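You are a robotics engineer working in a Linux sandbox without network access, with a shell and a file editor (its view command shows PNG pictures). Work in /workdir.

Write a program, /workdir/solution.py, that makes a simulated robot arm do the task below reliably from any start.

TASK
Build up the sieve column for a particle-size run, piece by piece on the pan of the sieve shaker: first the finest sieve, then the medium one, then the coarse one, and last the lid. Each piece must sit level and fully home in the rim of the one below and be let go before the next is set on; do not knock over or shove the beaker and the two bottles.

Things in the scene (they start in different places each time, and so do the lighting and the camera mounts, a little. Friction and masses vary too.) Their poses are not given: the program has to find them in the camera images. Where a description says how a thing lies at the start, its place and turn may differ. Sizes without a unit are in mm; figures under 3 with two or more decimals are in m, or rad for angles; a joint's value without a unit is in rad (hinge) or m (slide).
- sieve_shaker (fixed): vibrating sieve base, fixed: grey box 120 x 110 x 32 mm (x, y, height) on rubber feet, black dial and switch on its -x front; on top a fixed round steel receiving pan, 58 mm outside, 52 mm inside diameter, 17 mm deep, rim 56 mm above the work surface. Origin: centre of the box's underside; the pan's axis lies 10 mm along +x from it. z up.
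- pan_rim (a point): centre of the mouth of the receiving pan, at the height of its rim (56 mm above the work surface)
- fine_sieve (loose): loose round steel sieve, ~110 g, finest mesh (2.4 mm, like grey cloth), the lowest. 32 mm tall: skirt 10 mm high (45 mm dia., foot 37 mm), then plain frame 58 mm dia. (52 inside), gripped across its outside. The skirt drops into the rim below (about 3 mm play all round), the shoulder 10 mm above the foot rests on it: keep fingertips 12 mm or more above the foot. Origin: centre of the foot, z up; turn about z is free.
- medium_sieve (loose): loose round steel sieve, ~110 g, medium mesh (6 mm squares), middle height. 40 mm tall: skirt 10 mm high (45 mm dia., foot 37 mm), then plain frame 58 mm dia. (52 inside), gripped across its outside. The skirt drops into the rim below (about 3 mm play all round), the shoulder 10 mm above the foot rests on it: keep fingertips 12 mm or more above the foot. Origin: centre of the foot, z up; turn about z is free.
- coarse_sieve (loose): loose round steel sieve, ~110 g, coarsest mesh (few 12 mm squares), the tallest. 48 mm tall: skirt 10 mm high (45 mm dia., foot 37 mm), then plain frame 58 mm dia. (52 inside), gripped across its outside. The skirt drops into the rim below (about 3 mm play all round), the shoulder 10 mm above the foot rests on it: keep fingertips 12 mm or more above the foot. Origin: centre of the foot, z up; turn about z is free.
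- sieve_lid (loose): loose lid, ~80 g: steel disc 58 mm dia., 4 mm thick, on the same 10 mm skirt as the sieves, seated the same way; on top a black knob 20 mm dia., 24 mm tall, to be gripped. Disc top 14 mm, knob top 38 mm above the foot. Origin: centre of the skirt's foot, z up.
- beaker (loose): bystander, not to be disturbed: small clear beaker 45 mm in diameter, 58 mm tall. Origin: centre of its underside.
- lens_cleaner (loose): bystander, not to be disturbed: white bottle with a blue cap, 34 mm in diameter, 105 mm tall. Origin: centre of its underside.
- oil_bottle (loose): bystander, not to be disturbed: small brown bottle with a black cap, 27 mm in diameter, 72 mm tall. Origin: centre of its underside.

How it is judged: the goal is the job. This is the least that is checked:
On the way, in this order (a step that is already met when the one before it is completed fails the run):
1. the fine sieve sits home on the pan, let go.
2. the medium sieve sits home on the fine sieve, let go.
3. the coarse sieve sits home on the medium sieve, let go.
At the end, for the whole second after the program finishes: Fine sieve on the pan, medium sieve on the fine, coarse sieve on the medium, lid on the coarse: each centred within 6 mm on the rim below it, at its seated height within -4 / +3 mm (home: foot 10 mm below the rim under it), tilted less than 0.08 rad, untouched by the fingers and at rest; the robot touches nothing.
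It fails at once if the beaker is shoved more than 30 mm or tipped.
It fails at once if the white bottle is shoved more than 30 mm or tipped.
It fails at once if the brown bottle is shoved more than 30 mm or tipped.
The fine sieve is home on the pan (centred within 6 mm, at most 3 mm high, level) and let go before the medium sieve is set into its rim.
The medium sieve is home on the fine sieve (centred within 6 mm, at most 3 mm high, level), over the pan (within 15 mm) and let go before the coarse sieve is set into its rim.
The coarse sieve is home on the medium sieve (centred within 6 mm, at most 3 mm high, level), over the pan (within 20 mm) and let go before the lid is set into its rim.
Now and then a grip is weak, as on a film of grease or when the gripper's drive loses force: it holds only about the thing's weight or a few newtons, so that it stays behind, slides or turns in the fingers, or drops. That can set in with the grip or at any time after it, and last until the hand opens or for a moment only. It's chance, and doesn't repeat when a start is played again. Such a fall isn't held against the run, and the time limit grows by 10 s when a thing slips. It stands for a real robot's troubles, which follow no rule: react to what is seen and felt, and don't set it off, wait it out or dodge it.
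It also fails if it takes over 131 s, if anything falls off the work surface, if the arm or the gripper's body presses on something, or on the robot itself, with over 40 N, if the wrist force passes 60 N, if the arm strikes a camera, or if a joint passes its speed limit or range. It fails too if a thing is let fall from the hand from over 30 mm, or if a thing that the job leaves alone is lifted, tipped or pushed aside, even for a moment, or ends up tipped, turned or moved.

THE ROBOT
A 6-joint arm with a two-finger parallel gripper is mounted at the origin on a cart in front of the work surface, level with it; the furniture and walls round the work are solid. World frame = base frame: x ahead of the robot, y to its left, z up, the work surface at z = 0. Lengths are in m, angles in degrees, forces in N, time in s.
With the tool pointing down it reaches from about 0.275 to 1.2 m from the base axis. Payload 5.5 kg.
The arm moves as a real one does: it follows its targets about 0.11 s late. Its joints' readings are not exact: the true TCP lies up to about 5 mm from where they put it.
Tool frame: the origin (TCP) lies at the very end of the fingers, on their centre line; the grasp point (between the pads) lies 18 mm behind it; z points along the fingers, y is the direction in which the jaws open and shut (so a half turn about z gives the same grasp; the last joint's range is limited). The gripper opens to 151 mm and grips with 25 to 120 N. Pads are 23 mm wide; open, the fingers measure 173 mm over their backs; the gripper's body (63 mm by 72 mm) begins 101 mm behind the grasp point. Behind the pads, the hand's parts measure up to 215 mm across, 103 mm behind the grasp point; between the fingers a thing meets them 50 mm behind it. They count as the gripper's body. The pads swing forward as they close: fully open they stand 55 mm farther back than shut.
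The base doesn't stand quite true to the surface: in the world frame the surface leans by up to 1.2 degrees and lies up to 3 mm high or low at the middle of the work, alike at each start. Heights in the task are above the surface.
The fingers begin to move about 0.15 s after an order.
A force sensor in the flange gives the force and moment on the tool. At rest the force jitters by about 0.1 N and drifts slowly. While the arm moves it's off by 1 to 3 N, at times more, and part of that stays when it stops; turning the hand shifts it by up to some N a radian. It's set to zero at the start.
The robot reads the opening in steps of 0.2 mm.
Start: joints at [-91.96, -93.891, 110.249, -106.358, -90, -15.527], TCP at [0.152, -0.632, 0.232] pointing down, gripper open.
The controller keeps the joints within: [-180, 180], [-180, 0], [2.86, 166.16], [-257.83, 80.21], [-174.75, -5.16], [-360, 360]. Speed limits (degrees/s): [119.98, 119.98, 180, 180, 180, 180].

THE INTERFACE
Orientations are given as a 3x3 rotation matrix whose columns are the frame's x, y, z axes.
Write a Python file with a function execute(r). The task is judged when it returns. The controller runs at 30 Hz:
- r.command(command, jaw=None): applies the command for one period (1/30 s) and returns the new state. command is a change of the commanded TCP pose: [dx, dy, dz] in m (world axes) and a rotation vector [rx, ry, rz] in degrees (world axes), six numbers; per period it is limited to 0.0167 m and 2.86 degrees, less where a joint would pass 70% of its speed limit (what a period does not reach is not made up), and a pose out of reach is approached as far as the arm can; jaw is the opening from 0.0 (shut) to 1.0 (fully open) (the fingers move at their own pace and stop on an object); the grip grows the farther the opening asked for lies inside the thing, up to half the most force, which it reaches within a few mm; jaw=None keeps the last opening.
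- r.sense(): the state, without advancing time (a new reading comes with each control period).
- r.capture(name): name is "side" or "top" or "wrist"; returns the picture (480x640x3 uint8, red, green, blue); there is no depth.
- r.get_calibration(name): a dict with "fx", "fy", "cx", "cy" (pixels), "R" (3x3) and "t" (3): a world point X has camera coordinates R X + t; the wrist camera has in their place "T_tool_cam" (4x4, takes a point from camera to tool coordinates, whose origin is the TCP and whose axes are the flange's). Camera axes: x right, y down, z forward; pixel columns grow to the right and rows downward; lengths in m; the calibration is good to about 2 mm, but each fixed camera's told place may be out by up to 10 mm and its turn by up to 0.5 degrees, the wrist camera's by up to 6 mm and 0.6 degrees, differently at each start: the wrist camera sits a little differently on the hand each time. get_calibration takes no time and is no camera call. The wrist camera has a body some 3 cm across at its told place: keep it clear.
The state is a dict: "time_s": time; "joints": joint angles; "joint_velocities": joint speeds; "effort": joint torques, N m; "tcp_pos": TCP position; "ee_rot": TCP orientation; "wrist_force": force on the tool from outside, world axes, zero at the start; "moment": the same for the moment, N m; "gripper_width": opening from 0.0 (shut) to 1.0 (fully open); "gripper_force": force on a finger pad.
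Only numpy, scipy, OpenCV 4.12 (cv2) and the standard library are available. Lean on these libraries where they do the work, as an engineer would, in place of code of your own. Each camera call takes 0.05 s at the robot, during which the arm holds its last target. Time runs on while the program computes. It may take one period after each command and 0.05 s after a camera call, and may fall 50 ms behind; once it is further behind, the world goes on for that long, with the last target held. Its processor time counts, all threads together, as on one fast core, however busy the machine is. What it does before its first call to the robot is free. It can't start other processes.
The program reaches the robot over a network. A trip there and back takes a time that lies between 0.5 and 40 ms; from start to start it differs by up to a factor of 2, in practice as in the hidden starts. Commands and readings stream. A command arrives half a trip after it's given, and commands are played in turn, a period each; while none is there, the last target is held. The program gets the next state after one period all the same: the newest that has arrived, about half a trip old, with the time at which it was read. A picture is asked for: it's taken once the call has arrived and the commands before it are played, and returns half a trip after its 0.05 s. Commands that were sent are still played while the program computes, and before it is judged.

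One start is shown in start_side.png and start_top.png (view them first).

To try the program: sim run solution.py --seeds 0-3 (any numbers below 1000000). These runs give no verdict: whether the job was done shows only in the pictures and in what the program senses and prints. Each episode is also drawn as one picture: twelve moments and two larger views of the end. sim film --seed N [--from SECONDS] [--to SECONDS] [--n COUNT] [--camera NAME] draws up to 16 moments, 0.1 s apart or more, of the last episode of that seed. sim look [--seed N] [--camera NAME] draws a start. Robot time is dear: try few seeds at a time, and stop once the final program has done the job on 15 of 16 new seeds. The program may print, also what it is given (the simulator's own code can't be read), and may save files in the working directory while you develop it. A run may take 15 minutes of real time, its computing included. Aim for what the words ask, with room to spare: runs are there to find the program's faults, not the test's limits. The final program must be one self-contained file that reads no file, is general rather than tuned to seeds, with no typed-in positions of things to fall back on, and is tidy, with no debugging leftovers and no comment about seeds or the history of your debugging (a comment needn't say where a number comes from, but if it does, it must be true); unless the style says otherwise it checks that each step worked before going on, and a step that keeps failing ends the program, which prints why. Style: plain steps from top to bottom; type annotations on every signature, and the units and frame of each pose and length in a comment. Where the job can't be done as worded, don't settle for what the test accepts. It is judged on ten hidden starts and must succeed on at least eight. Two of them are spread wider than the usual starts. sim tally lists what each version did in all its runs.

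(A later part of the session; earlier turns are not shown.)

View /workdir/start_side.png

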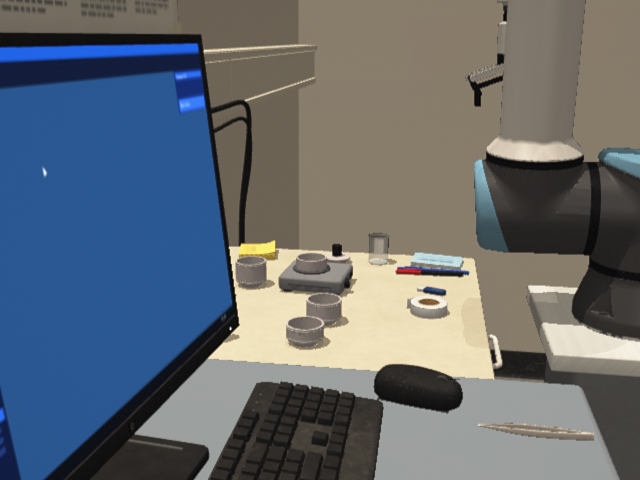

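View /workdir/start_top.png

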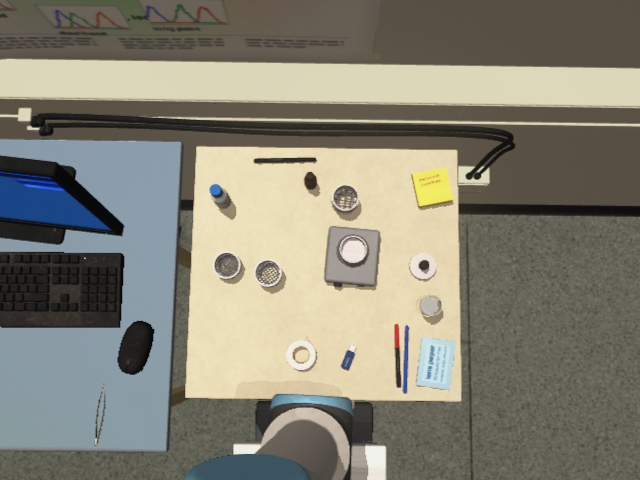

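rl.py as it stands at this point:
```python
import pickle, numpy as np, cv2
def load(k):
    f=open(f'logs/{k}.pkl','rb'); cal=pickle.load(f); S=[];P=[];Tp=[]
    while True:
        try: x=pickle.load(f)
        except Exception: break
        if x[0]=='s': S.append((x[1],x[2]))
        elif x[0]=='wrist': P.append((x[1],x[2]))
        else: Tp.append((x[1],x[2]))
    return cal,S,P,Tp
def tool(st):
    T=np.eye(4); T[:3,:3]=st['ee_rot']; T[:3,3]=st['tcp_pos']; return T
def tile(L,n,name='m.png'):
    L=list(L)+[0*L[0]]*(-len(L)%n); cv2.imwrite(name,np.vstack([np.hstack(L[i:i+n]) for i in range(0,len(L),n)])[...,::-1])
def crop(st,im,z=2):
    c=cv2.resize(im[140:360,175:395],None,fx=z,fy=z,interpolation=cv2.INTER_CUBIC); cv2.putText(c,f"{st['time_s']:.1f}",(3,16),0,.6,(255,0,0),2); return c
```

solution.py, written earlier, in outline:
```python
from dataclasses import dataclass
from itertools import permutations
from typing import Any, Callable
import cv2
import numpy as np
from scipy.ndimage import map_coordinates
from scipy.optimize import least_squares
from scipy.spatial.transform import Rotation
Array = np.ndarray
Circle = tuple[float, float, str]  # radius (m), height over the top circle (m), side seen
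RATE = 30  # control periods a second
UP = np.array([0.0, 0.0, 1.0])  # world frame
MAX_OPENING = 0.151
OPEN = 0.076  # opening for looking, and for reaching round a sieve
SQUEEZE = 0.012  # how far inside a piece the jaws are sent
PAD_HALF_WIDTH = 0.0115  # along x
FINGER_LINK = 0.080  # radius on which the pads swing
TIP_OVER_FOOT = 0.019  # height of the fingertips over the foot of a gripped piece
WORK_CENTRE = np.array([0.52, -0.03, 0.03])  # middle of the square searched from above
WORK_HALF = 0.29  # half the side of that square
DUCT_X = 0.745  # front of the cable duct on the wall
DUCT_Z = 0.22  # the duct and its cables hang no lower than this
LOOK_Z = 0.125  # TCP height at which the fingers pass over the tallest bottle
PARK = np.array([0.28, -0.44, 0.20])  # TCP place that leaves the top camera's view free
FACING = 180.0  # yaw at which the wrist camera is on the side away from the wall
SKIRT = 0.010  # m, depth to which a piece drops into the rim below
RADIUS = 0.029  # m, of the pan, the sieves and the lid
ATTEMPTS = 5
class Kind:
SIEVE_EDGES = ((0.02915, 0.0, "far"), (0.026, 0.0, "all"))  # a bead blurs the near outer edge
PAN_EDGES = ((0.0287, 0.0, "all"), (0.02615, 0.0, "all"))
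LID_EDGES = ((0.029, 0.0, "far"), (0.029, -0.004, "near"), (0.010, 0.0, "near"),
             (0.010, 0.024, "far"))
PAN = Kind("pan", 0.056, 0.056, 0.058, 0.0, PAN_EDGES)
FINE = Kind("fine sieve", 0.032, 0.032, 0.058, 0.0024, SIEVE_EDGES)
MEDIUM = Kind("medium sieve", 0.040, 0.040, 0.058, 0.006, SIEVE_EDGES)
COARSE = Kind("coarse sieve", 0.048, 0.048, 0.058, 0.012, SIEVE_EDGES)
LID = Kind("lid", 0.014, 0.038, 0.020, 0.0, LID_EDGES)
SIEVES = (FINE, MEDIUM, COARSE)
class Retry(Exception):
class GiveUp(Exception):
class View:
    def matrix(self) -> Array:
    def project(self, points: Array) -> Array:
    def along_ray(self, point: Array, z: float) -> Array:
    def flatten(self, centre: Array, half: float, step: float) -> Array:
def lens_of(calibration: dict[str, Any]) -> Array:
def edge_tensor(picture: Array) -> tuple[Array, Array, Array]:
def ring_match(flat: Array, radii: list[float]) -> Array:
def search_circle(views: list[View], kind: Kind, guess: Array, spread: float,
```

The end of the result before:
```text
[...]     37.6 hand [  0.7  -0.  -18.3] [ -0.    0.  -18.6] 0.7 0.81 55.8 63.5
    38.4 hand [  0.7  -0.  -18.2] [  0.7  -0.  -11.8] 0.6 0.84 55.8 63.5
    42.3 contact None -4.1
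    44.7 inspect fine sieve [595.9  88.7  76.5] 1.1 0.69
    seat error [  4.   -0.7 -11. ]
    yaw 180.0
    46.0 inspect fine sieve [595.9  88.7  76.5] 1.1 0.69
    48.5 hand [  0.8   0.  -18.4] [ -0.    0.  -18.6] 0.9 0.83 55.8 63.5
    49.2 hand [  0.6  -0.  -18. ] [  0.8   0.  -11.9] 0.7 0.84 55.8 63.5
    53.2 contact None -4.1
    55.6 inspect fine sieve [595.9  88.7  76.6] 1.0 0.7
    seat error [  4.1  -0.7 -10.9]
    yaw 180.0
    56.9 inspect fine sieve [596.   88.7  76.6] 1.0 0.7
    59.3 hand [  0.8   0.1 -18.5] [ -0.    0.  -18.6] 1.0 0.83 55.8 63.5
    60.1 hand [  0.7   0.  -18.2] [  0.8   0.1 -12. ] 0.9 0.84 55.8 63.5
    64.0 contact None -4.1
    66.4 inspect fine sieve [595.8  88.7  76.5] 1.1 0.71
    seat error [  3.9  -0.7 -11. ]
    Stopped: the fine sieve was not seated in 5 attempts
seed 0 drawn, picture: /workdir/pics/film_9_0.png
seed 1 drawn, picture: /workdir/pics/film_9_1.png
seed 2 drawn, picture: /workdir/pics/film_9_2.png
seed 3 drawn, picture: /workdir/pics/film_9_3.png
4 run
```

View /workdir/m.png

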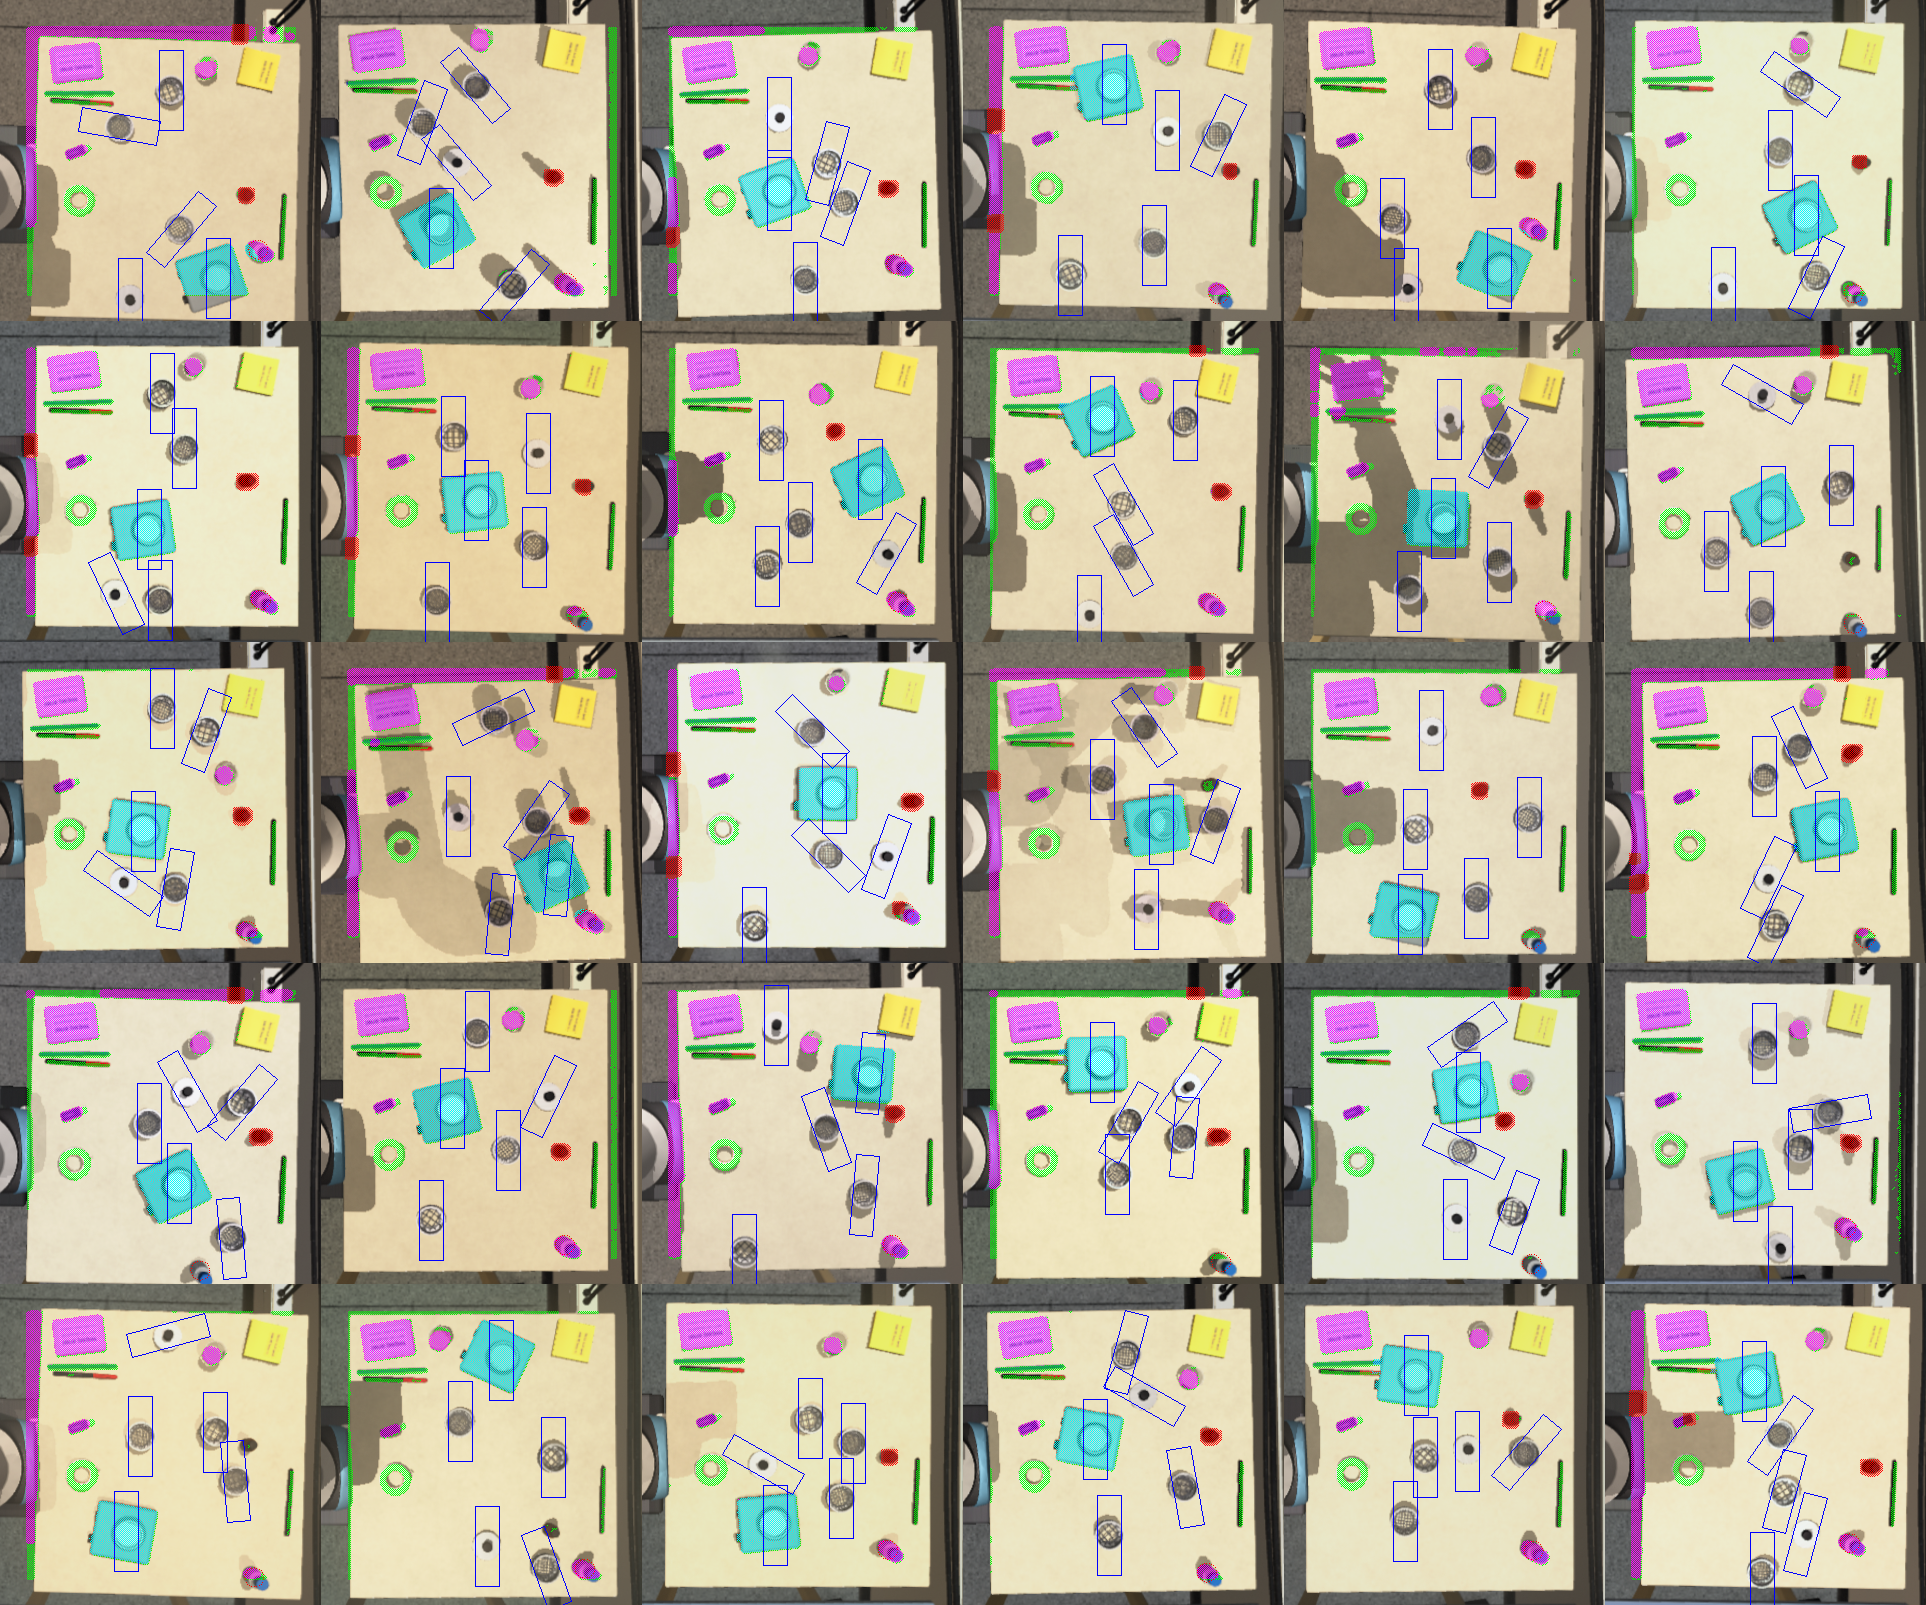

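```bash
cd /workdir; cat > t6.py <<'E'
from solution import *; from rl import *
np.set_printoptions(precision=1,suppress=True,linewidth=200)
L=[];A=np.linspace(0,6.283,40)
def show(v,c,circ):
    u=v.project(c).astype(int); z=cv2.resize(np.clip((np.pad(v.picture,((80,80),(80,80),(0,0)))[u[1]:u[1]+160,u[0]:u[0]+160]-30.)*1.5,0,255).astype(np.uint8),None,fx=3,fy=3,interpolation=cv2.INTER_CUBIC)
    for r,d,_ in circ:
        for p in v.project(c+np.c_[r*np.cos(A),r*np.sin(A),0*A+d]): cv2.circle(z,tuple(np.round((p-u+80.5)*3-.5).astype(int)),1,(255,0,0),-1)
    L.append(z)
for k,kind,c,ts in [(78208,PAN,[.541,.151,.055],(8,9.3)),(26825,PAN,[.596,.089,.054],(8.8,10)),(33704,PAN,[.567,-.1365,.0525],(9,10.3)),(56470,PAN,[.442,.1274,.0555],(9,10.1)),(33704,LID,[.463,-.2386,.009],(52.5,53.7)),(33704,LID,[.4645,-.2406,.017],(64,64.7)),(33704,LID,[.465,-.242,.017],(72,72.6))]:
    cal,S,P,_=load(k); K=lens_of(cal['wrist']); M=correct_mount([p[1] for p in P[:5]],K,cal['wrist']['T_tool_cam'],P[4][0]['gripper_width']*.151)
    V=[View(im,K,tool(st)@M) for st,im in P if ts[0]<st['time_s']<ts[1]]; c=np.array(c); R=[]
    for dz in np.arange(-.012,.0121,.003):
        s=search_circle(V,kind,c+[0,0,dz],.012,0.0001) if 0 else search_circle(V,kind,c+[0,0,dz],.012,0)
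        f=fit_circles(V,kind,s,True); R.append(f)
    print(k,kind.name,len(V),' '.join(f"{f.centre[2]*1e3:.1f}/{f.support:.2f}" for f in R))
    f=max(R,key=lambda f:f.support)
    for v in V: show(v,f.centre,kind.circles)
tile(L,4)
E
python3 t6.py
```

View /workdir/m.png

```text
78208 pan 2 47.1/0.39 46.5/0.40 45.7/0.43 55.2/0.75 55.2/0.75 55.2/0.76 55.2/0.75 61.1/0.41 67.2/0.49
26825 pan 2 39.5/0.47 39.5/0.47 54.3/0.39 54.1/0.58 54.1/0.58 54.1/0.59 61.1/0.31 64.3/0.34 66.6/0.39
33704 pan 2 43.4/0.41 45.0/0.39 49.4/0.42 52.4/0.74 52.4/0.74 52.4/0.74 52.5/0.75 63.9/0.48 64.0/0.49
56470 pan 2 38.9/0.45 55.6/0.79 55.6/0.79 55.6/0.78 55.6/0.78 55.6/0.78 59.4/0.48 67.7/0.55 67.5/0.54
33704 lid 2 5.2/0.68 5.3/0.69 5.3/0.69 5.5/0.68 5.5/0.68 5.5/0.68 5.5/0.68 5.6/0.67 6.0/0.75
33704 lid 1 11.9/0.32 11.9/0.32 12.7/0.35 13.0/0.34 13.0/0.33 12.8/0.33 12.8/0.34 24.1/0.29 23.9/0.30
33704 lid 1 10.7/0.33 12.5/0.34 12.0/0.35 12.1/0.33 12.2/0.33 12.0/0.34 12.2/0.33 23.4/0.30 23.4/0.30
```

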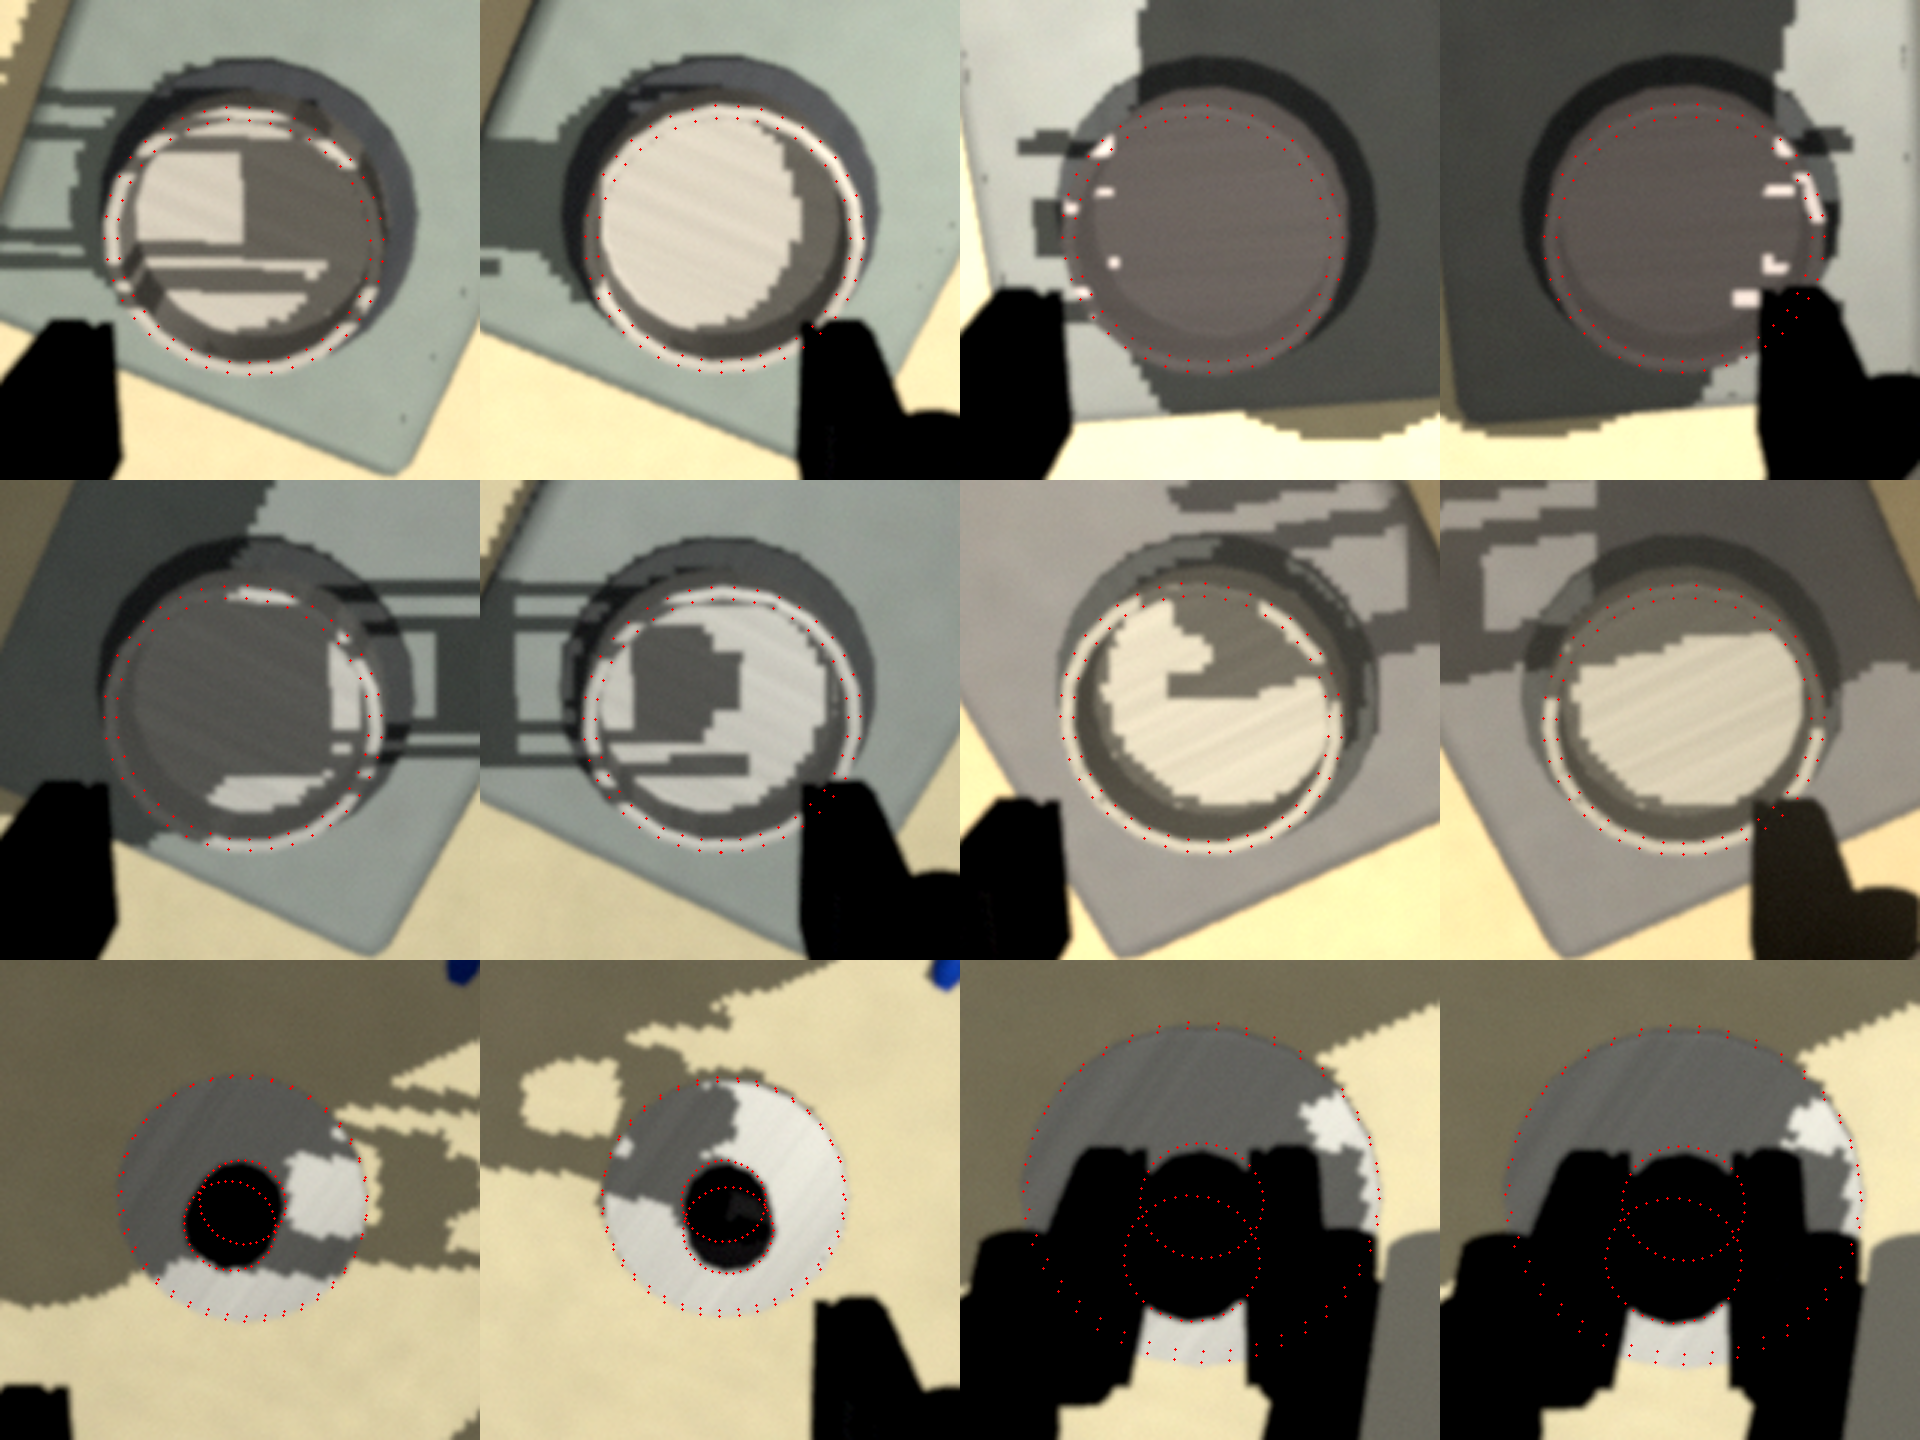

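```bash
cd /workdir; cat > t7.py <<'E'
from solution import *; from rl import *
np.set_printoptions(precision=2,suppress=True,linewidth=200)
def views(k,ts):
    cal,S,P,_=load(k); K=lens_of(cal['wrist']); M=correct_mount([p[1] for p in P[:5]],K,cal['wrist']['T_tool_cam'],P[4][0]['gripper_width']*.151)
    return [View(im,K,tool(st)@M) for st,im in P if any(a<st['time_s']<b for a,b in ts)]
A=np.linspace(0,2*np.pi,90,endpoint=False); U=np.c_[np.cos(A),np.sin(A),0*A]
def bundle(obs,circ,sig,zs):
    x0=np.r_[np.array([c[:2] for c in circ]).ravel(),np.concatenate([o[1] for o in obs])]; n=2*len(circ); x=x0.copy()
    sg=np.r_[np.ravel(sig),[3,3,zs]*len(obs)]
    T={id(v):edge_tensor(v.picture) for o in obs for v in o[0]}
    def items(x):
        for i,(V,c) in enumerate(obs):
            for v in V:
                tw=U@(v.pose[:3,3]-np.array(c)*1e-3)
                for j,(r,_,side) in enumerate(circ):
                    m={'all':tw>-9,'near':tw>r*1e-3+.02,'far':tw<r*1e-3}[side]
                    yield j,v,(x[n+3*i:n+3*i+3]+x[2*j]*U[m]+x[2*j+1]*UP)*1e-3,np.cross(UP,U[m])
    for reach in (3,3,2.5,2,1.5,1.5):
        E=[]
        for j,v,p,t in items(x):
            px=v.project(p); al=v.project(p+1e-4*t)-px; nn=al[:,::-1]*[1,-1]/np.linalg.norm(al,axis=1)[:,None]; E.append((*nearest_edges(T[id(v)],px,nn,reach),nn))
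        f=lambda x:np.concatenate([w*((v.project(p)-e)*nn).sum(1) for (j,v,p,t),(e,w,nn) in zip(items(x),E)]+[(x-x0)/sg])
        x=least_squares(f,x,loss='soft_l1',f_scale=.5,x_scale=sg).x
    print(x[:n].reshape(-1,2).tolist(),x[n:].reshape(-1,3))
    for jj in range(len(circ)):
        e=np.concatenate([((v.project(p)-e)*nn).sum(1)[w>.4] for (j,v,p,t),(e,w,nn) in zip(items(x),E) if j==jj]); N=sum(len(p) for j,v,p,t in items(x) if j==jj); print(jj,round(len(e)/N,2),np.median(abs(e)).round(2))
pan=[(views(78208,[(8,9.3)]),[541.1,151.4,55.2]),(views(26825,[(8.8,10)]),[596,88.7,54.2]),(views(33704,[(9,10.3)]),[567.3,-136.5,52.5]),(views(56470,[(9,10.1)]),[442,127.4,55.5])]
bundle(pan,[(28.7,0,'all'),(26.15,0,'all'),(28.7,-15,'near'),(34,-22,'near'),(26.15,-17,'far')],[(.5,.001),(.5,.001),(1,3),(2,3),(1,2)],1)
lid=[(views(33704,[(a-1.2,a+.05)]),c) for a,c in ((53.6,[463.1+1,-238.6,10.1]),(61.8,[464.1+1,-240.6,10.1]),(69.6,[464.8+1,-242.1,10.1]),(77.4,[465.4+1,-244,10.1]))]
bundle(lid,[(29,0,'far'),(29,-4,'near'),(9.5,0,'near'),(9.5,24,'far')],[(1,.001),(1,1),(1,1),(1,1)],2)
E
python3 t7.py
```

```text
[[28.75367378075563, 1.0946949776141876e-06], [25.964942997272537, -4.285708704243728e-07], [28.894749155433185, -18.11227149261245], [35.04581941059956, -22.290147401451563], [25.64209410905818, -15.645424616872631]] [[ 541.12  151.33   55.4 ]
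 [ 596.89   88.96   54.18]
 [ 567.35 -136.52   52.64]
 [ 441.81  127.49   56.11]]
0 0.82 0.26
1 0.64 0.3
2 0.71 0.28
3 0.91 0.25
4 0.72 0.31
[[28.730480835768798, 9.398288053966869e-08], [28.03423877575551, -6.270002350708283], [9.38262073573955, 1.7902586949410468], [9.560350917886481, 22.62575281467568]] [[ 461.93 -238.74    9.74]
 [ 462.95 -240.62    9.8 ]
 [ 463.56 -242.19    9.72]
 [ 464.29 -243.98    9.44]]
0 0.9 0.23
1 0.79 0.54
2 0.97 0.14
3 0.99 0.17
```

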